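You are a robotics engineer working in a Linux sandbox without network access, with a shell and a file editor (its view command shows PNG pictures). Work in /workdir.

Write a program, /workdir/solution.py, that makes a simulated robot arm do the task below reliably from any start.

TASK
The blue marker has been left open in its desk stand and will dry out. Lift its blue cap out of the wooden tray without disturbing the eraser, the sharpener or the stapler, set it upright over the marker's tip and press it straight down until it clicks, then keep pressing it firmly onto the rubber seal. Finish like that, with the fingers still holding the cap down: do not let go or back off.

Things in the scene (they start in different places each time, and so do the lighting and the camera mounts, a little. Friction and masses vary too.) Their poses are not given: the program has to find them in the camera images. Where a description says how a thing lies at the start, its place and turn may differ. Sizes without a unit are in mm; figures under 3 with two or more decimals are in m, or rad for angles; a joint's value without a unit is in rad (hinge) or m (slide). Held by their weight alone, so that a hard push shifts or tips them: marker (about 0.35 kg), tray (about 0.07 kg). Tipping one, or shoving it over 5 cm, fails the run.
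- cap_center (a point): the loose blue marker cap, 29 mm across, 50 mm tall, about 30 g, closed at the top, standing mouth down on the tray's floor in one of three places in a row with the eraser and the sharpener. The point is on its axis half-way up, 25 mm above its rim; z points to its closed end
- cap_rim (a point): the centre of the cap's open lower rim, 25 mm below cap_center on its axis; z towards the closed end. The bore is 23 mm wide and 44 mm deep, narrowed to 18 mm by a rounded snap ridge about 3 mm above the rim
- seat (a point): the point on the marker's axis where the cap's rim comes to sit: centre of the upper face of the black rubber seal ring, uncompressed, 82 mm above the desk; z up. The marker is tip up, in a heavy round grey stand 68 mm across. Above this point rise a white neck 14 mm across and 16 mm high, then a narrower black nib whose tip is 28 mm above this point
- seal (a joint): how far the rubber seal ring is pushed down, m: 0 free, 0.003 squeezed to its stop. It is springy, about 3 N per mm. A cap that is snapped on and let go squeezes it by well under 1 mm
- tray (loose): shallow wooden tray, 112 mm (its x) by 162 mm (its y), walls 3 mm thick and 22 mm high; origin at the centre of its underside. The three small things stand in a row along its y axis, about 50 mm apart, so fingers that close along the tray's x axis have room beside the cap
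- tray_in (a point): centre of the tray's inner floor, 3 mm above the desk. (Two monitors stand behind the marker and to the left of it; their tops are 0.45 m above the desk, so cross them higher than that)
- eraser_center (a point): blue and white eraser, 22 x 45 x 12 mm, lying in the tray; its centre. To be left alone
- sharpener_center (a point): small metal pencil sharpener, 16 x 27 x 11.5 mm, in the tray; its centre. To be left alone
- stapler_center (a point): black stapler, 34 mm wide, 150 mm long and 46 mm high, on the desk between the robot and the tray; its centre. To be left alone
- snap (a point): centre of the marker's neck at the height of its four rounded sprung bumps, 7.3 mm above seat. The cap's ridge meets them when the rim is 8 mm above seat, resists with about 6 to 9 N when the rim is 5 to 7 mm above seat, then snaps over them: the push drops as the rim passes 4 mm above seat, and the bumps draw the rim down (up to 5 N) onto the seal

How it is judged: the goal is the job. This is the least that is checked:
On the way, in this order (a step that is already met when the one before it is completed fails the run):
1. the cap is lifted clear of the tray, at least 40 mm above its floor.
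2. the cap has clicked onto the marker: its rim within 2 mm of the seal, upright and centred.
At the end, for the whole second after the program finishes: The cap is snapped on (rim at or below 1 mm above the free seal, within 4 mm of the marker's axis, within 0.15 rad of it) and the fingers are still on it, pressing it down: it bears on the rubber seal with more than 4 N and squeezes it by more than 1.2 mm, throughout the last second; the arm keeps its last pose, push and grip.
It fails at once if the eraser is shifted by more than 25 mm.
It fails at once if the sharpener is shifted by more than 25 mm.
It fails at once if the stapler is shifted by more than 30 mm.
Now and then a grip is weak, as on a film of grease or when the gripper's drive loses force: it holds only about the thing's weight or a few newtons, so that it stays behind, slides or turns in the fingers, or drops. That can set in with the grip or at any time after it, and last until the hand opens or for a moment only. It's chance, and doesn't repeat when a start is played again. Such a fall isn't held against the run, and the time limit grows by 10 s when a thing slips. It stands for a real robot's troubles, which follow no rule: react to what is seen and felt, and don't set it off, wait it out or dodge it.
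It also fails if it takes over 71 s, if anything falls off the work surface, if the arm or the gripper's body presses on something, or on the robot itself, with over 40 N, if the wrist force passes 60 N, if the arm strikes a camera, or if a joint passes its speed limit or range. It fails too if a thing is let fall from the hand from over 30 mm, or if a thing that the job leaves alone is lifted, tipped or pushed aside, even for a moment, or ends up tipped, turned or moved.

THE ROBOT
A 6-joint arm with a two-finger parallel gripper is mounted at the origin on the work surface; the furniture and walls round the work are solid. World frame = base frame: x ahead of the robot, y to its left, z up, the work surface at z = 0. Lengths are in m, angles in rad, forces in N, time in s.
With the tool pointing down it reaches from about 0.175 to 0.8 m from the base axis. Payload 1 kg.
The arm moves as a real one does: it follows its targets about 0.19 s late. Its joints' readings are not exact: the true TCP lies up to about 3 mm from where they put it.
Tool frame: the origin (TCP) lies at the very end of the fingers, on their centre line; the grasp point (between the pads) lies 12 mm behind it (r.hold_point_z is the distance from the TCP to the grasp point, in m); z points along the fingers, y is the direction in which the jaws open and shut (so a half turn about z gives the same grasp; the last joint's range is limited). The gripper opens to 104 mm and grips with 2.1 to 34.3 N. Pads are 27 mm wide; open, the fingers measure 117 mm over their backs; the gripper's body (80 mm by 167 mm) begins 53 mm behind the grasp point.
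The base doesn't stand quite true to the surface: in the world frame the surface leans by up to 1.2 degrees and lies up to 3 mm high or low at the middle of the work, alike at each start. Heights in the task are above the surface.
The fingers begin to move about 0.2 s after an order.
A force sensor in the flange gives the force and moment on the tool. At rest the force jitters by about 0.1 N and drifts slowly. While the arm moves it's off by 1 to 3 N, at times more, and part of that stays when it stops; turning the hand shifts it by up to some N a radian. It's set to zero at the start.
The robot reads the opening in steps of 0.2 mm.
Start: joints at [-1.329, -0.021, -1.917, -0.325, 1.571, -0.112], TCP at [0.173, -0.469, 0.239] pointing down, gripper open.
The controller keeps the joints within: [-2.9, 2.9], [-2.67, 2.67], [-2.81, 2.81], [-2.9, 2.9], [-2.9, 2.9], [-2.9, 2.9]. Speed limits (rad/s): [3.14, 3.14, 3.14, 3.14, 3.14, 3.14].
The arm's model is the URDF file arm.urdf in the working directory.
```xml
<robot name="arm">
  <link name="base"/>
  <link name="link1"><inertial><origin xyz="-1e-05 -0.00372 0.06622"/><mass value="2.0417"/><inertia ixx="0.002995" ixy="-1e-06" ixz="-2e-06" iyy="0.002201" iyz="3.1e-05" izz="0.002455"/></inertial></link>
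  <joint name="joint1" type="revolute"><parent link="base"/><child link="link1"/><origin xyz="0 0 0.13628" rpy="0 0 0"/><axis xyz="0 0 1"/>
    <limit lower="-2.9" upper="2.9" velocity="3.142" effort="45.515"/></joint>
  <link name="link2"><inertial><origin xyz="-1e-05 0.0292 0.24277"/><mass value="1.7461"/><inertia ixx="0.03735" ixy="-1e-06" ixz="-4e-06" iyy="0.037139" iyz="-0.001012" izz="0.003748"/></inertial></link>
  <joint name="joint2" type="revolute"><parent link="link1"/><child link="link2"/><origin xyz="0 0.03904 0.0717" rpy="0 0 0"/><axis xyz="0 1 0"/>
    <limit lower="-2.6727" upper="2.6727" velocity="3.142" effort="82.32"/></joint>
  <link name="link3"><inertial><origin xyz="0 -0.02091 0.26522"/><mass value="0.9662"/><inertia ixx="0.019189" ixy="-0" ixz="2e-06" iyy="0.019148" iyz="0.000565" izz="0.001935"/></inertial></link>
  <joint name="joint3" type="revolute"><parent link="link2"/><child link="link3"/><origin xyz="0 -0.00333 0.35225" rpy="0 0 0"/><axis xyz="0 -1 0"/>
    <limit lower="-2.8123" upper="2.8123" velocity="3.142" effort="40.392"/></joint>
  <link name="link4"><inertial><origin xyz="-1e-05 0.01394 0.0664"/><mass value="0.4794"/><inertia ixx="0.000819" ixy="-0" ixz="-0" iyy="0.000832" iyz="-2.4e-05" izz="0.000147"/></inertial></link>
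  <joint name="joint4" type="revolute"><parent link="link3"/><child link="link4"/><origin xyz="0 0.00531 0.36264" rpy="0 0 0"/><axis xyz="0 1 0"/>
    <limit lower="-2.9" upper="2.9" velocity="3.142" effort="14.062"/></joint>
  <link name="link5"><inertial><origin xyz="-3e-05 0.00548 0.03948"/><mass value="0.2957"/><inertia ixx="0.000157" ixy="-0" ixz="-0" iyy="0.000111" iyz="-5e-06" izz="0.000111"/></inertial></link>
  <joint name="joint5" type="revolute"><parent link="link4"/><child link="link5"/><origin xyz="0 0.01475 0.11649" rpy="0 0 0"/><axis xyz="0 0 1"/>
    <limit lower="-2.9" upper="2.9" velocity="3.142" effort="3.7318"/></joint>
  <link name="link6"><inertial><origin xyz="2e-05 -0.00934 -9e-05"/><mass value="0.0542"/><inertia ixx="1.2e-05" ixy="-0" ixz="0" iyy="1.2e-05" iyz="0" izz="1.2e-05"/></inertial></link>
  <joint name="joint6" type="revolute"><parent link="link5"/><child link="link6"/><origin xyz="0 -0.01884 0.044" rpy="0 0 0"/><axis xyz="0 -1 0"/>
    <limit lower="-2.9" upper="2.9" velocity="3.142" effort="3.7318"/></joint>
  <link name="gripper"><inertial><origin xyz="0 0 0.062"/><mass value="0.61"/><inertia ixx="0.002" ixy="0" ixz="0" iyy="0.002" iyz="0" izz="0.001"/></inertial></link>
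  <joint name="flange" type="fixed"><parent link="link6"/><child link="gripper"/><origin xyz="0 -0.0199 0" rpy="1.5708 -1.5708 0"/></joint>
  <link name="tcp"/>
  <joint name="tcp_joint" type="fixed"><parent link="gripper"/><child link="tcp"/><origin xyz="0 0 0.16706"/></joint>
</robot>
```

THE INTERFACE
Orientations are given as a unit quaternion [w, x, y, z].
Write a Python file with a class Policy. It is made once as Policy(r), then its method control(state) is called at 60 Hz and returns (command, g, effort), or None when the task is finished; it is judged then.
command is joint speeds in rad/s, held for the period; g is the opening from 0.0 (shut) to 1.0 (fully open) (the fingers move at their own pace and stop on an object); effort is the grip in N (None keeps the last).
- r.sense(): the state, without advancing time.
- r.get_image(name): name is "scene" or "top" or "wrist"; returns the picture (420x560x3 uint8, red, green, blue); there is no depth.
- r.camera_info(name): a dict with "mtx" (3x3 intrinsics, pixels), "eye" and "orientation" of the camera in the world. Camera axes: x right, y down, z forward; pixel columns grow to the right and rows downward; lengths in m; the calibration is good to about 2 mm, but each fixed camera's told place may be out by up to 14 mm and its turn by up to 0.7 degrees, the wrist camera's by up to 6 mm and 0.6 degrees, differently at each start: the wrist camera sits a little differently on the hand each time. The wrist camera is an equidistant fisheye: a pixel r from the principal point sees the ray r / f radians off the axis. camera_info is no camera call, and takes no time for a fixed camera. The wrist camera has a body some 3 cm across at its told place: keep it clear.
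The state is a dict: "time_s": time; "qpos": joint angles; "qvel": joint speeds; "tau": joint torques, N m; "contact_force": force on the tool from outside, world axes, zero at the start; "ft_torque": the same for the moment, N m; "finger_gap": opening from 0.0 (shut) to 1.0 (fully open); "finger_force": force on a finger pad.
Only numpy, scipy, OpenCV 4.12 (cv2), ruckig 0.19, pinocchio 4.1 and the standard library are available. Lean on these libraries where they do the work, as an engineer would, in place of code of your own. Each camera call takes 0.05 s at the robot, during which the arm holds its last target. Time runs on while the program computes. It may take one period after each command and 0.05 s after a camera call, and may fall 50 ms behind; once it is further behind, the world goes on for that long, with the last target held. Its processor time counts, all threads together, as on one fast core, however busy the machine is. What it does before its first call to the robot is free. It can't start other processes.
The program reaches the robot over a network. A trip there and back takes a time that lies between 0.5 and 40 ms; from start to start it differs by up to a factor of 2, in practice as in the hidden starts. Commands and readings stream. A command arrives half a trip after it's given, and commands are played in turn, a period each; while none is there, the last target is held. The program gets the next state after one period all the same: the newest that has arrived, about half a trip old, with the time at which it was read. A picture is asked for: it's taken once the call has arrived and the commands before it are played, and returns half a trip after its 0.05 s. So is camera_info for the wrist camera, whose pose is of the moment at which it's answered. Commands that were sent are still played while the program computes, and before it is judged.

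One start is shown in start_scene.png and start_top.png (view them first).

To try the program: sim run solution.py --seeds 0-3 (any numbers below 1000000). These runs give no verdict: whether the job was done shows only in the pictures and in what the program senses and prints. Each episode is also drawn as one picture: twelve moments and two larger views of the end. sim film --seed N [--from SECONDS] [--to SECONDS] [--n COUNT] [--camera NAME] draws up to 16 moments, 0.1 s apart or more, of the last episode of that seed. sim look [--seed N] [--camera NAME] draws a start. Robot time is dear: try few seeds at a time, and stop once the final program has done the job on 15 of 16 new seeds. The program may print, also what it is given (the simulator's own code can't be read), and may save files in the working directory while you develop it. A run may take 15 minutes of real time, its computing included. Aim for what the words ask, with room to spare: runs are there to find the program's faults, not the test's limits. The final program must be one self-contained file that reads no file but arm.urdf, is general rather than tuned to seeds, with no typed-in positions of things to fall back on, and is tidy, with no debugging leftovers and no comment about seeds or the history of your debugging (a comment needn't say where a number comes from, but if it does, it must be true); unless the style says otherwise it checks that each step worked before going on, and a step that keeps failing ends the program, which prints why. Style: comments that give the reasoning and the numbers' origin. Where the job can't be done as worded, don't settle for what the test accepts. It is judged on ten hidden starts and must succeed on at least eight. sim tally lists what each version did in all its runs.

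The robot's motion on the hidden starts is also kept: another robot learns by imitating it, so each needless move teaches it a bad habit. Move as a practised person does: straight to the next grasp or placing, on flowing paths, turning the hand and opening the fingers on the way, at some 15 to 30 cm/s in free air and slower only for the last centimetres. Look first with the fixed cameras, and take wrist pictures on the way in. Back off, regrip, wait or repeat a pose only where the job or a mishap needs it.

View /workdir/start_scene.png

View /workdir/start_top.png

```bash
cd /workdir; ls -la; sim --help; sim run --help; sim look --help; sim film --help; nproc; python -V; cat arm.urdf | head -50
```

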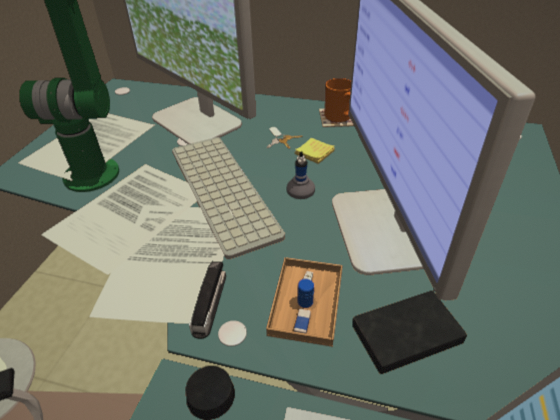

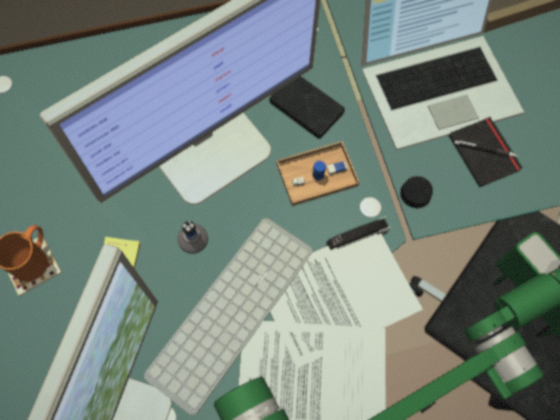

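```text
total 680
drwxr-xr-x  3 agent agent   4096 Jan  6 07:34 .
drwxr-xr-x 23 root  root    4096 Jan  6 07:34 ..
-rw-r--r--  1 agent agent   3043 Jan  1  1970 arm.urdf
drwxr-xr-x  2 agent agent   4096 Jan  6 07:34 pics
-rw-r--r--  1 agent agent 313760 Jan  1  1970 start_scene.png
-rw-r--r--  1 agent agent 362725 Jan  1  1970 start_top.png
usage: sim [-h] {run,look,film,tally} ...

positional arguments:
  {run,look,film,tally}

options:
  -h, --help            show this help message and exit
usage: sim run [-h] [--seeds SEEDS] [--film] program

positional arguments:
  program

options:
  -h, --help     show this help message and exit
  --seeds SEEDS
  --film
usage: sim look [-h] [--seed SEED] [--camera CAMERA]

options:
  -h, --help       show this help message and exit
  --seed SEED
  --camera CAMERA
usage: sim film [-h] [--seed SEED] [--from START] [--to STOP] [--n N]
                [--camera CAMERA]

options:
  -h, --help       show this help message and exit
  --seed SEED
  --from START
  --to STOP
  --n N
  --camera CAMERA
4
Python 3.13.15
<robot name="arm">
  <link name="base"/>
  <link name="link1"><inertial><origin xyz="-1e-05 -0.00372 0.06622"/><mass value="2.0417"/><inertia ixx="0.002995" ixy="-1e-06" ixz="-2e-06" iyy="0.002201" iyz="3.1e-05" izz="0.002455"/></inertial></link>
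  <joint name="joint1" type="revolute"><parent link="base"/><child link="link1"/><origin xyz="0 0 0.13628" rpy="0 0 0"/><axis xyz="0 0 1"/>
    <limit lower="-2.9" upper="2.9" velocity="3.142" effort="45.515"/></joint>
  <link name="link2"><inertial><origin xyz="-1e-05 0.0292 0.24277"/><mass value="1.7461"/><inertia ixx="0.03735" ixy="-1e-06" ixz="-4e-06" iyy="0.037139" iyz="-0.001012" izz="0.003748"/></inertial></link>
  <joint name="joint2" type="revolute"><parent link="link1"/><child link="link2"/><origin xyz="0 0.03904 0.0717" rpy="0 0 0"/><axis xyz="0 1 0"/>
    <limit lower="-2.6727" upper="2.6727" velocity="3.142" effort="82.32"/></joint>
  <link name="link3"><inertial><origin xyz="0 -0.02091 0.26522"/><mass value="0.9662"/><inertia ixx="0.019189" ixy="-0" ixz="2e-06" iyy="0.019148" iyz="0.000565" izz="0.001935"/></inertial></link>
  <joint name="joint3" type="revolute"><parent link="link2"/><child link="link3"/><origin xyz="0 -0.00333 0.35225" rpy="0 0 0"/><axis xyz="0 -1 0"/>
    <limit lower="-2.8123" upper="2.8123" velocity="3.142" effort="40.392"/></joint>
  <link name="link4"><inertial><origin xyz="-1e-05 0.01394 0.0664"/><mass value="0.4794"/><inertia ixx="0.000819" ixy="-0" ixz="-0" iyy="0.000832" iyz="-2.4e-05" izz="0.000147"/></inertial></link>
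  <joint name="joint4" type="revolute"><parent link="link3"/><child link="link4"/><origin xyz="0 0.00531 0.36264" rpy="0 0 0"/><axis xyz="0 1 0"/>
    <limit lower="-2.9" upper="2.9" velocity="3.142" effort="14.062"/></joint>
  <link name="link5"><inertial><origin xyz="-3e-05 0.00548 0.03948"/><mass value="0.2957"/><inertia ixx="0.000157" ixy="-0" ixz="-0" iyy="0.000111" iyz="-5e-06" izz="0.000111"/></inertial></link>
  <joint name="joint5" type="revolute"><parent link="link4"/><child link="link5"/><origin xyz="0 0.01475 0.11649" rpy="0 0 0"/><axis xyz="0 0 1"/>
    <limit lower="-2.9" upper="2.9" velocity="3.142" effort="3.7318"/></joint>
  <link name="link6"><inertial><origin xyz="2e-05 -0.00934 -9e-05"/><mass value="0.0542"/><inertia ixx="1.2e-05" ixy="-0" ixz="0" iyy="1.2e-05" iyz="0" izz="1.2e-05"/></inertial></link>
  <joint name="joint6" type="revolute"><parent link="link5"/><child link="link6"/><origin xyz="0 -0.01884 0.044" rpy="0 0 0"/><axis xyz="0 -1 0"/>
    <limit lower="-2.9" upper="2.9" velocity="3.142" effort="3.7318"/></joint>
  <link name="gripper"><inertial><origin xyz="0 0 0.062"/><mass value="0.61"/><inertia ixx="0.002" ixy="0" ixz="0" iyy="0.002" iyz="0" izz="0.001"/></inertial></link>
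  <joint name="flange" type="fixed"><parent link="link6"/><child link="gripper"/><origin xyz="0 -0.0199 0" rpy="1.5708 -1.5708 0"/></joint>
  <link name="tcp"/>
  <joint name="tcp_joint" type="fixed"><parent link="gripper"/><child link="tcp"/><origin xyz="0 0 0.16706"/></joint>
</robot>
```

```bash
cd /workdir; for s in 1 2 3 4 5 6; do sim look --seed $s --camera scene; sim look --seed $s --camera top; done; sim look --seed 1 --camera wrist; ls pics; sim tally
```

```text
picture: /workdir/pics/look_1.png
picture: /workdir/pics/look_2.png
picture: /workdir/pics/look_3.png
picture: /workdir/pics/look_4.png
picture: /workdir/pics/look_5.png
picture: /workdir/pics/look_6.png
picture: /workdir/pics/look_7.png
picture: /workdir/pics/look_8.png
picture: /workdir/pics/look_9.png
picture: /workdir/pics/look_10.png
picture: /workdir/pics/look_11.png
picture: /workdir/pics/look_12.png
picture: /workdir/pics/look_13.png
look_1.png
look_10.png
look_11.png
look_12.png
look_13.png
look_2.png
look_3.png
look_4.png
look_5.png
look_6.png
look_7.png
look_8.png
look_9.png
no runs yet
```

```bash
cd /workdir; python -c "
import cv2,numpy as np
for n,o in (('s',1),('t',2)):
    im=[cv2.imread(f'pics/look_{o+2*i}.png') for i in range(6)]
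    print(im[0].shape)
    cv2.imwrite(f'/tmp/{n}.png',np.vstack([np.hstack(im[:3]),np.hstack(im[3:])]))
"
```

View /tmp/s.png

View /tmp/t.png

View /workdir/pics/look_13.png

```text
(420, 560, 3)
(420, 560, 3)
```

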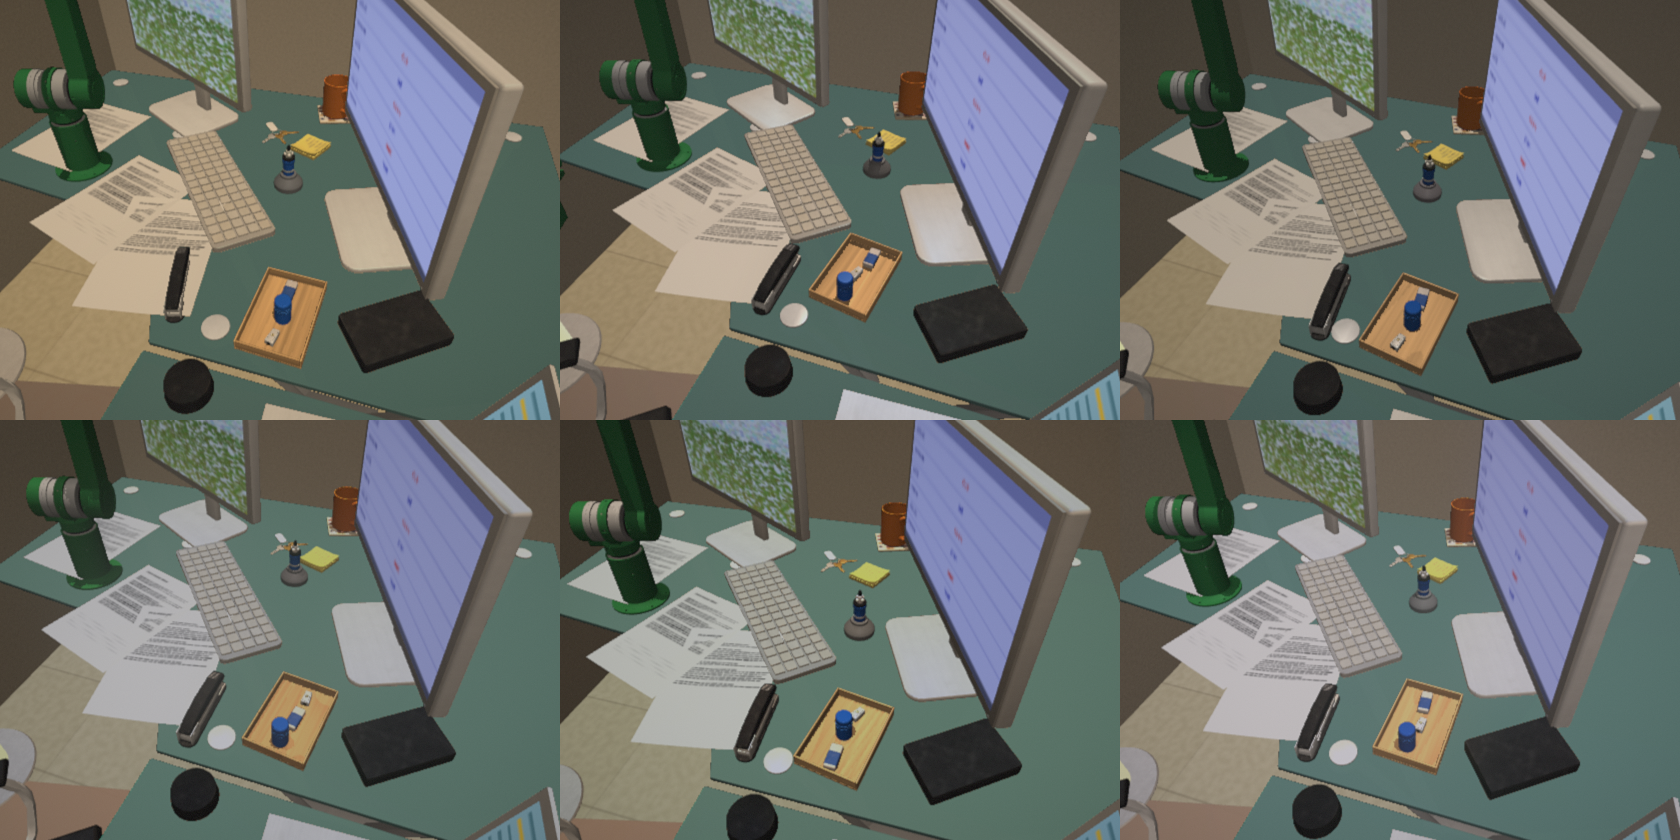

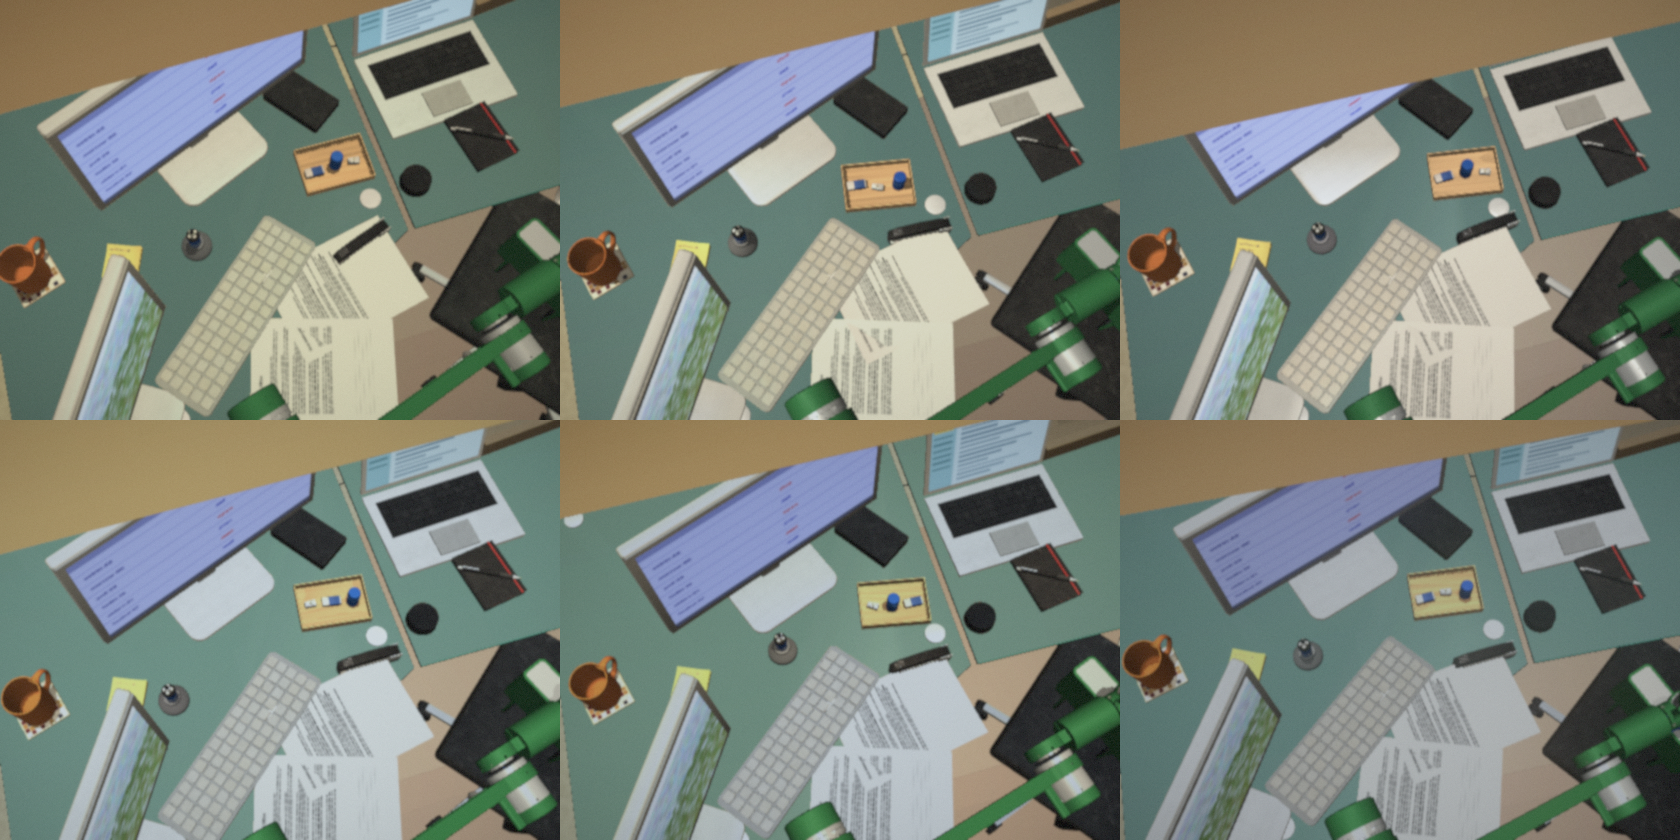

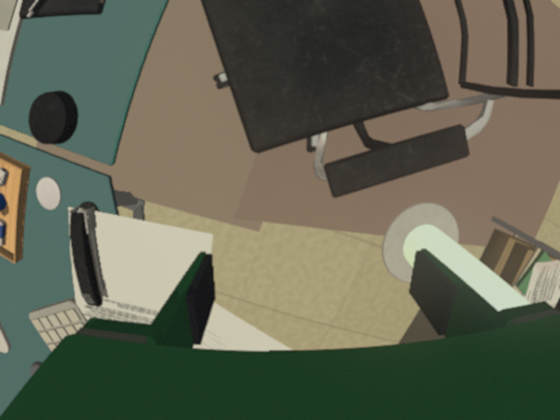

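```bash
cd /workdir; mkdir -p dev/d; cat > dev/probe.py <<'E'
import pickle, numpy as np, time
class Policy:
    def __init__(s,r):
        s.r=r
        d={}
        print(r.sense(), r.hold_point_z, [a for a in dir(r) if a[0]!='_'])
        for n in ('scene','top','wrist'):
            d[n]=(r.get_image(n),r.camera_info(n)); print(n,d[n][1], r.sense()['time_s'])
        d['state']=r.sense()
        pickle.dump(d,open('/workdir/dev/d/start_%d.pkl'%(time.time()*1000%1e9),'wb'))
    def control(s,st): return None
E
sim run dev/probe.py --seeds 1-4; ls dev/d
```

```text
seed 1: ran (1.48 s)
  peaks (forces smoothed over 0.04 s; joint_speed as a share of its limit): {'wrist_N': 0.01, 'joint_speed': 0.0}
  printed:
    {'time_s': 0.0, 'qpos': array([-1.32890568, -0.02055646, -1.92028002, -0.32021944,  1.57135142,
           -0.11184308]), 'qvel': array([-7.41053560e-05, -7.58873852e-05, -6.00626782e-04, -6.20519990e-05,
            1.23079847e-03,  6.82006402e-04]), 'tau': array([ 1.38115670e-02, -1.04945616e+01,  9.12645571e+00, -1.81744031e+00,
            4.61121823e-03,  5.49772918e-03]), 'contact_force': array([0., 0., 0.]), 'ft_torque': array([0.01124229, 0.00749443, 0.00423622]), 'finger_force': 0.0, 'finger_gap': 1.0} 0.0115 ['PlanningError', 'camera_info', 'get_image', 'hold_point_z', 'sense']
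    scene {'mtx': array([[438.12426065,   0.        , 281.72064864],
           [  0.        , 438.12426065, 200.91015338],
           [  0.        ,   0.        ,   1.        ]]), 'eye': array([ 0.72898808, -0.72231278,  0.62495921]), 'orientation': array([-0.42202437,  0.89516874,  0.1298598 , -0.0608669 ])} 0.0583
    top {'mtx': array([[616.93670405,   0.        , 269.56736475],
           [  0.        , 616.93670405, 216.78457452],
           [  0.        ,   0.        ,   1.        ]]), 'eye': array([0.06703904, 0.02713409, 1.30418225]), 'orientation': array([ 0.10649462, -0.57856957,  0.79794689, -0.131137  ])} 0.1167
    wrist {'mtx': array([[325.1922621 ,   0.        , 276.88616333],
           [  0.        , 325.1922621 , 209.90606914],
           [  0.        ,   0.        ,   1.        ]]), 'eye': array([ 0.22103216, -0.52879772,  0.38246608]), 'orientation': array([-0.02418348, -0.17461872,  0.97413265,  0.14138262])} 0.1833
seed 2: ran (1.48 s)
  peaks (forces smoothed over 0.04 s; joint_speed as a share of its limit): {'wrist_N': 0.01, 'joint_speed': 0.0}
  printed:
    {'time_s': 0.0, 'qpos': array([-1.32889224, -0.02055612, -1.9202736 , -0.32021044,  1.57134056,
           -0.11183507]), 'qvel': array([-0.00018835, -0.00064787,  0.00076427,  0.00030662,  0.00078689,
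           -0.00079099]), 'tau': array([ 1.25590268e-02, -1.04997388e+01,  9.12331929e+00, -1.81842962e+00,
           -1.34603344e-03, -4.20236414e-03]), 'contact_force': array([0., 0., 0.]), 'ft_torque': array([-0.00017258,  0.00163326,  0.00123163]), 'finger_force': 0.0, 'finger_gap': 1.0} 0.0115 ['PlanningError', 'camera_info', 'get_image', 'hold_point_z', 'sense']
    scene {'mtx': array([[438.12426065,   0.        , 281.72064864],
           [  0.        , 438.12426065, 200.91015338],
           [  0.        ,   0.        ,   1.        ]]), 'eye': array([ 0.70214884, -0.73692021,  0.63063163]), 'orientation': array([-0.41984246,  0.89423737,  0.14202605, -0.06245353])} 0.0583
    top {'mtx': array([[616.93670405,   0.        , 269.56736475],
           [  0.        , 616.93670405, 216.78457452],
           [  0.        ,   0.        ,   1.        ]]), 'eye': array([0.06046635, 0.01557232, 1.34195015]), 'orientation': array([ 0.11422179, -0.59148406,  0.78656943, -0.13567799])} 0.1167
    wrist {'mtx': array([[325.1922621 ,   0.        , 276.88616333],
           [  0.        , 325.1922621 , 209.90606914],
           [  0.        ,   0.        ,   1.        ]]), 'eye': array([ 0.2210308 , -0.52879505,  0.38246924]), 'orientation': array([-0.02418348, -0.17461872,  0.97413265,  0.14138262])} 0.1833
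seed 3: ran (1.48 s)
  peaks (forces smoothed over 0.04 s; joint_speed as a share of its limit): {'wrist_N': 0.01, 'joint_speed': 0.0}
  printed:
    {'time_s': 0.0, 'qpos': array([-1.32890193, -0.02055791, -1.92028357, -0.32021157,  1.57136486,
           -0.11184834]), 'qvel': array([-3.39222126e-04,  2.20352507e-04,  2.81946540e-04,  4.88982282e-04,
            5.08010643e-05, -5.75850285e-04]), 'tau': array([ 7.64329714e-03, -1.05084369e+01,  9.12199613e+00, -1.81184039e+00,
            1.42549868e-03, -8.13910533e-04]), 'contact_force': array([0., 0., 0.]), 'ft_torque': array([-0.00885043,  0.00138622,  0.00674691]), 'finger_force': 0.0, 'finger_gap': 1.0} 0.0115 ['PlanningError', 'camera_info', 'get_image', 'hold_point_z', 'sense']
    scene {'mtx': array([[438.12426065,   0.        , 281.72064864],
           [  0.        , 438.12426065, 200.91015338],
           [  0.        ,   0.        ,   1.        ]]), 'eye': array([ 0.71432317, -0.7234645 ,  0.63550431]), 'orientation': array([-0.42433135,  0.89066821,  0.15111106, -0.06179395])} 0.0583
    top {'mtx': array([[616.93670405,   0.        , 269.56736475],
           [  0.        , 616.93670405, 216.78457452],
           [  0.        ,   0.        ,   1.        ]]), 'eye': array([0.07476019, 0.01568226, 1.33512603]), 'orientation': array([ 0.10525804, -0.60294404,  0.77906817, -0.13576455])} 0.1167
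    wrist {'mtx': array([[325.1922621 ,   0.        , 276.88616333],
           [  0.        , 325.1922621 , 209.90606914],
           [  0.        ,   0.        ,   1.        ]]), 'eye': array([ 0.2210326 , -0.52879624,  0.38246485]), 'orientation': array([-0.02418291, -0.17461881,  0.97413266,  0.14138254])} 0.1833
seed 4: ran (1.5 s)
  peaks (forces smoothed over 0.04 s; joint_speed as a share of its limit): {'wrist_N': 0.01, 'joint_speed': 0.0}
  printed:
    {'time_s': 0.0, 'qpos': array([-1.32890333, -0.02055604, -1.92027642, -0.32020356,  1.5713535 ,
           -0.11184902]), 'qvel': array([ 1.17504461e-06, -2.04439430e-05, -7.88922661e-05, -4.32854088e-04,
           -1.91056080e-04,  1.00566065e-04]), 'tau': array([ 1.15347503e-02, -1.05042958e+01,  9.12196982e+00, -1.81610051e+00,
           -6.59857056e-03, -3.18563442e-03]), 'contact_force': array([0., 0., 0.]), 'ft_torque': array([ 0.00157   , -0.00293642,  0.013741  ]), 'finger_force': 0.0, 'finger_gap': 1.0} 0.0115 ['PlanningError', 'camera_info', 'get_image', 'hold_point_z', 'sense']
    scene {'mtx': array([[438.12426065,   0.        , 281.72064864],
           [  0.        , 438.12426065, 200.91015338],
           [  0.        ,   0.        ,   1.        ]]), 'eye': array([ 0.72002549, -0.7151822 ,  0.65384631]), 'orientation': array([-0.40507897,  0.90053922,  0.14332419, -0.06631988])} 0.0583
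    top {'mtx': array([[616.93670405,   0.        , 269.56736475],
           [  0.        , 616.93670405, 216.78457452],
           [  0.        ,   0.        ,   1.        ]]), 'eye': array([0.07084366, 0.024218  , 1.29725267]), 'orientation': array([ 0.11282583, -0.58074411,  0.79366543, -0.14178081])} 0.1167
    wrist {'mtx': array([[325.1922621 ,   0.        , 276.88616333],
           [  0.        , 325.1922621 , 209.90606914],
           [  0.        ,   0.        ,   1.        ]]), 'eye': array([ 0.22103211, -0.52879891,  0.3824666 ]), 'orientation': array([-0.02418423, -0.17461854,  0.97413276,  0.14138191])} 0.1917
4 run
start_220928072.pkl
start_220928141.pkl
start_220928720.pkl
start_220929235.pkl
```

```bash
cd /workdir; cat > dev/common.py <<'E'
import pickle,glob,numpy as np,cv2,pinocchio as pin
from scipy.spatial.transform import Rotation as Ro
np.set_printoptions(precision=4,suppress=True,linewidth=160)
m=pin.buildModelFromUrdf('/workdir/arm.urdf');dat=m.createData();fid=m.getFrameId('tcp')
def fk(q):
    pin.framesForwardKinematics(m,dat,np.array(q,float));T=dat.oMf[fid];return T.translation.copy(),T.rotation.copy()
def Rq(q): return Ro.from_quat(np.roll(q,-1)).as_matrix()
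def bp(ci,u,v,z):
    d=Rq(ci['orientation'])@np.linalg.inv(ci['mtx'])@[u,v,1];return ci['eye']+d*(z-ci['eye'][2])/d[2]
E
cd dev; python -c "
from common import *
fs=sorted(glob.glob('d/start*'))
ims=[];ims2=[]
for f in fs:
    d=pickle.load(open(f,'rb'))
    p,R=fk(d['state']['qpos']);ci=d['wrist'][1]
    print(p,R);print(R.T@(ci['eye']-p));print(R.T@Rq(ci['orientation']))
    ci=d['top'][1]
    # orthophoto
    xs,ys=np.meshgrid(np.linspace(0.9,0,600),np.linspace(0.45,-0.45,600),indexing='ij')
    for n,L in (('top',ims),('scene',ims2)):
      ci=d[n][1]
      P=(np.stack([xs,ys,0*xs],-1)-ci['eye'])@Rq(ci['orientation'])@ci['mtx'].T
      L.append(cv2.remap(d[n][0],(P[...,0]/P[...,2]).astype('f4'),(P[...,1]/P[...,2]).astype('f4'),1))
cv2.imwrite('/tmp/a.png',np.vstack([np.hstack(ims[:3]),np.hstack(ims2[:3])])[...,::-1])
cv2.imwrite('/tmp/b.png',np.vstack([np.hstack([pickle.load(open(f,'rb'))['wrist'][0] for f in fs[i:i+2]]) for i in (0,2)])[...,::-1])
"
```

View /tmp/a.png

View /tmp/b.png

```text
[ 0.1727 -0.4669  0.2358] [[ 0.3464 -0.9381 -0.0015]
 [-0.9381 -0.3464  0.0086]
 [-0.0086 -0.0015 -1.    ]]
[ 0.0736 -0.0241 -0.1472]
[[ 0.0007 -0.9612 -0.2757]
 [ 1.      0.0009 -0.0005]
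 [ 0.0007 -0.2757  0.9612]]
[ 0.1727 -0.4669  0.2358] [[ 0.3464 -0.9381 -0.0015]
 [-0.938  -0.3464  0.0086]
 [-0.0086 -0.0015 -1.    ]]
[ 0.0736 -0.0241 -0.1472]
[[ 0.0007 -0.9613 -0.2757]
 [ 1.      0.0009 -0.0005]
 [ 0.0007 -0.2757  0.9613]]
[ 0.1727 -0.4669  0.2358] [[ 0.3464 -0.9381 -0.0015]
 [-0.9381 -0.3464  0.0086]
 [-0.0086 -0.0015 -1.    ]]
[ 0.0736 -0.0241 -0.1472]
[[ 0.0007 -0.9613 -0.2757]
 [ 1.      0.0009 -0.0005]
 [ 0.0007 -0.2757  0.9613]]
[ 0.1727 -0.4669  0.2358] [[ 0.3464 -0.9381 -0.0015]
 [-0.9381 -0.3464  0.0086]
 [-0.0086 -0.0015 -1.    ]]
[ 0.0736 -0.0241 -0.1472]
[[ 0.0007 -0.9612 -0.2757]
 [ 1.      0.0009 -0.0005]
 [ 0.0007 -0.2757  0.9612]]
```

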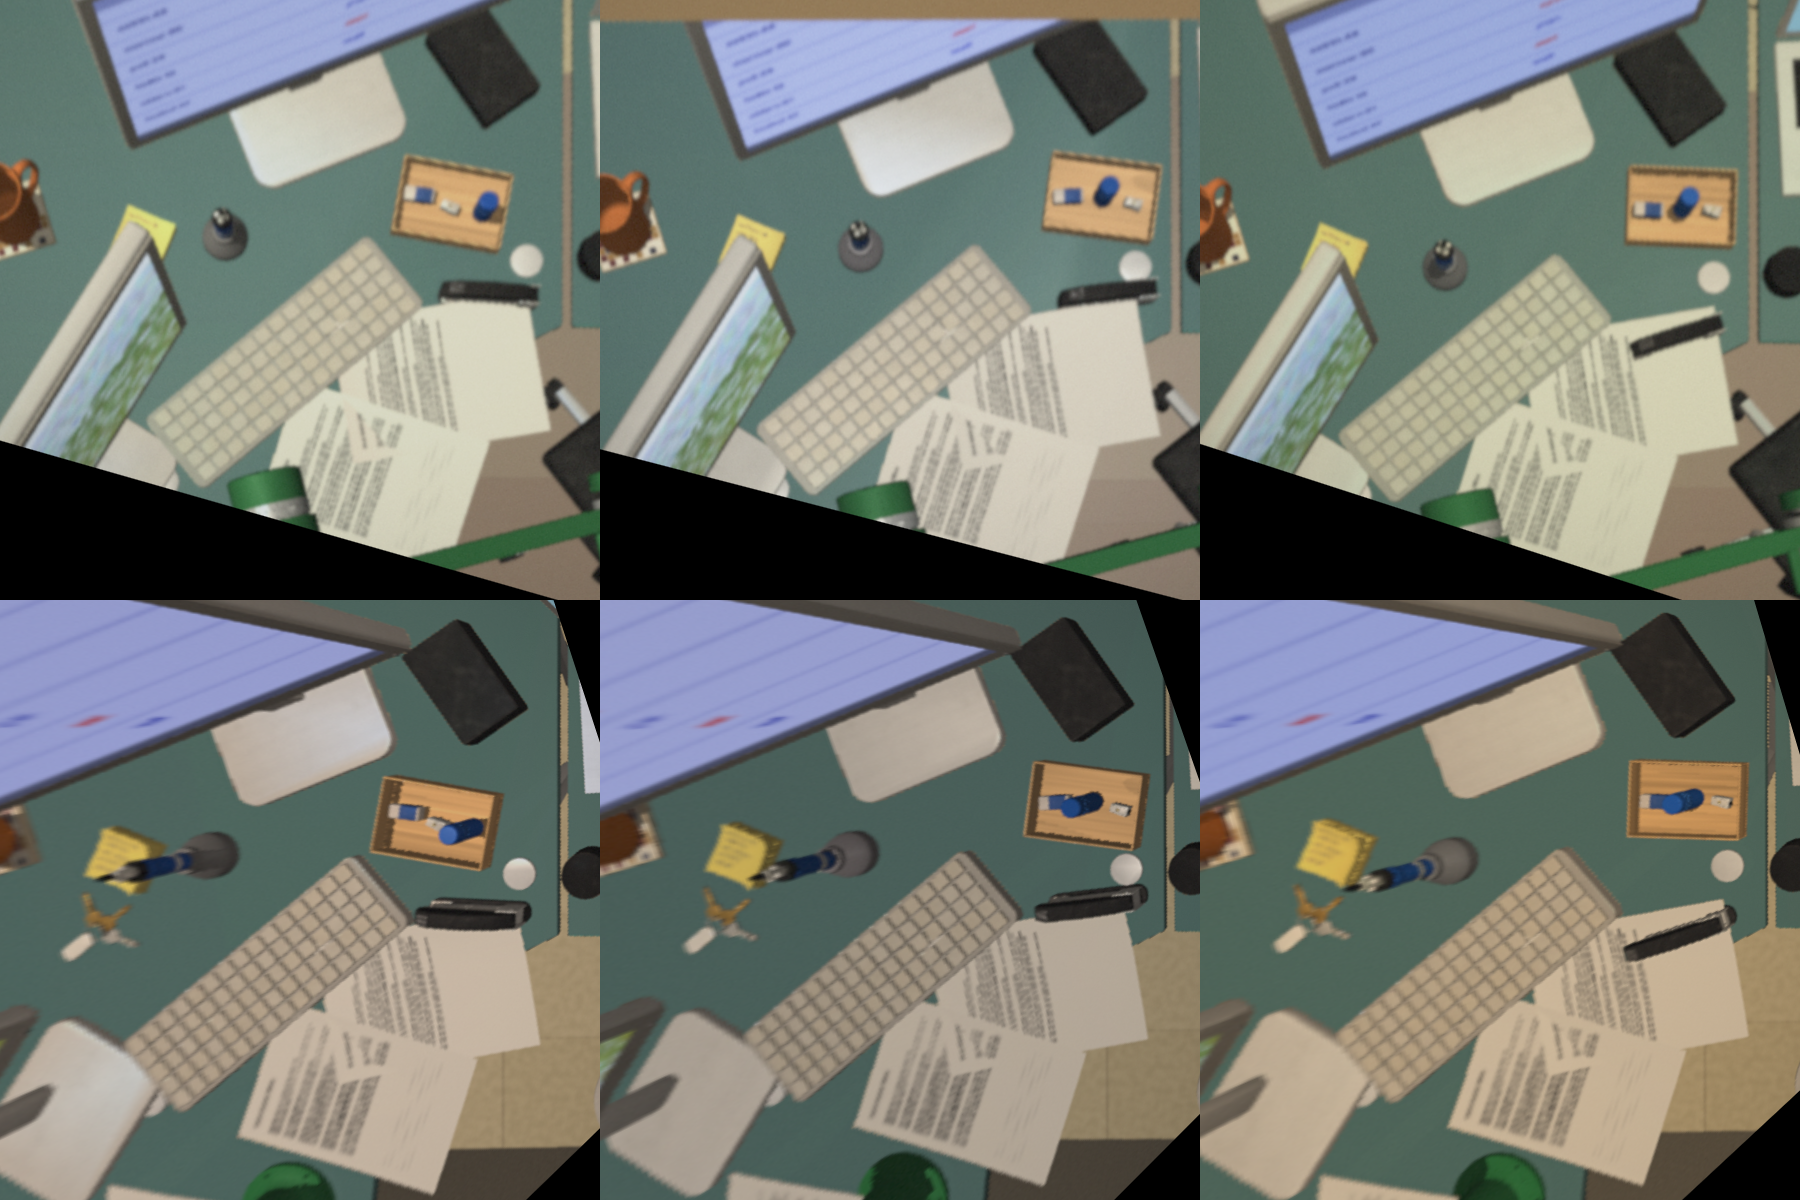

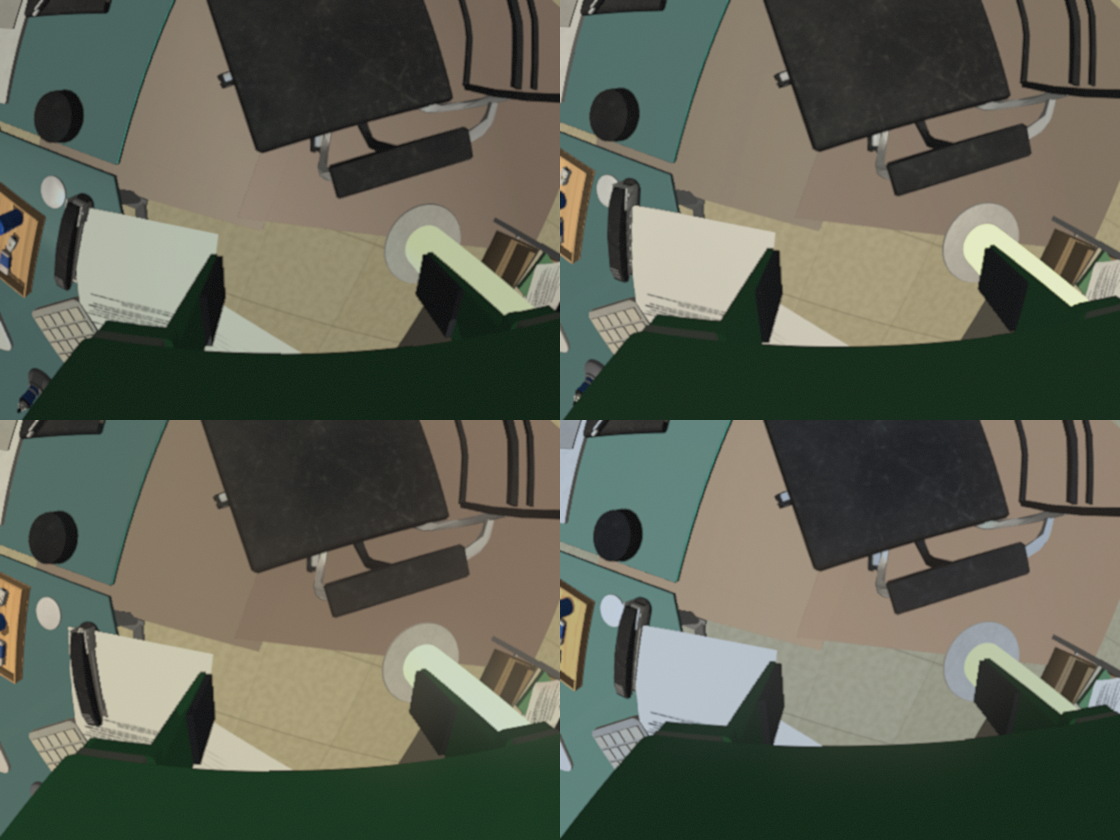

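```bash
cd /workdir; mkdir -p dev/l; time for s in $(seq 10 39); do for c in top scene; do f=$(sim look --seed $s --camera $c | cut -d' ' -f2); mv $f dev/l/${c}_$s.png; done; done; sim tally; cd dev; python -c "
from common import *
T=[cv2.resize(cv2.imread(f'l/top_{s}.png')[110:310,110:410],None,fx=1.2,fy=1.2) for s in range(10,40)]
cv2.imwrite('/tmp/a.png',np.vstack([np.hstack(T[i:i+5]) for i in range(0,30,5)]))
fs=sorted(glob.glob('d/start*'))
D=[pickle.load(open(f,'rb')) for f in fs]
r=lambda a,k:cv2.resize(a,None,fx=k,fy=k,interpolation=cv2.INTER_CUBIC)
cv2.imwrite('/tmp/b.png',np.vstack([r(d['wrist'][0][225:385,130:530],4) for d in D[1:3]])[...,::-1])
"
```

View /tmp/a.png

View /tmp/b.png

```text
version 1, dev/probe.py: 4 runs, on seeds 1-4; peak wrist force 0 N, highest fall 0 mm, largest shift of a thing to be left alone 0 mm
The program as it stands hasn't run.

real	1m43.137s
user	0m1.873s
sys	0m0.584s
```

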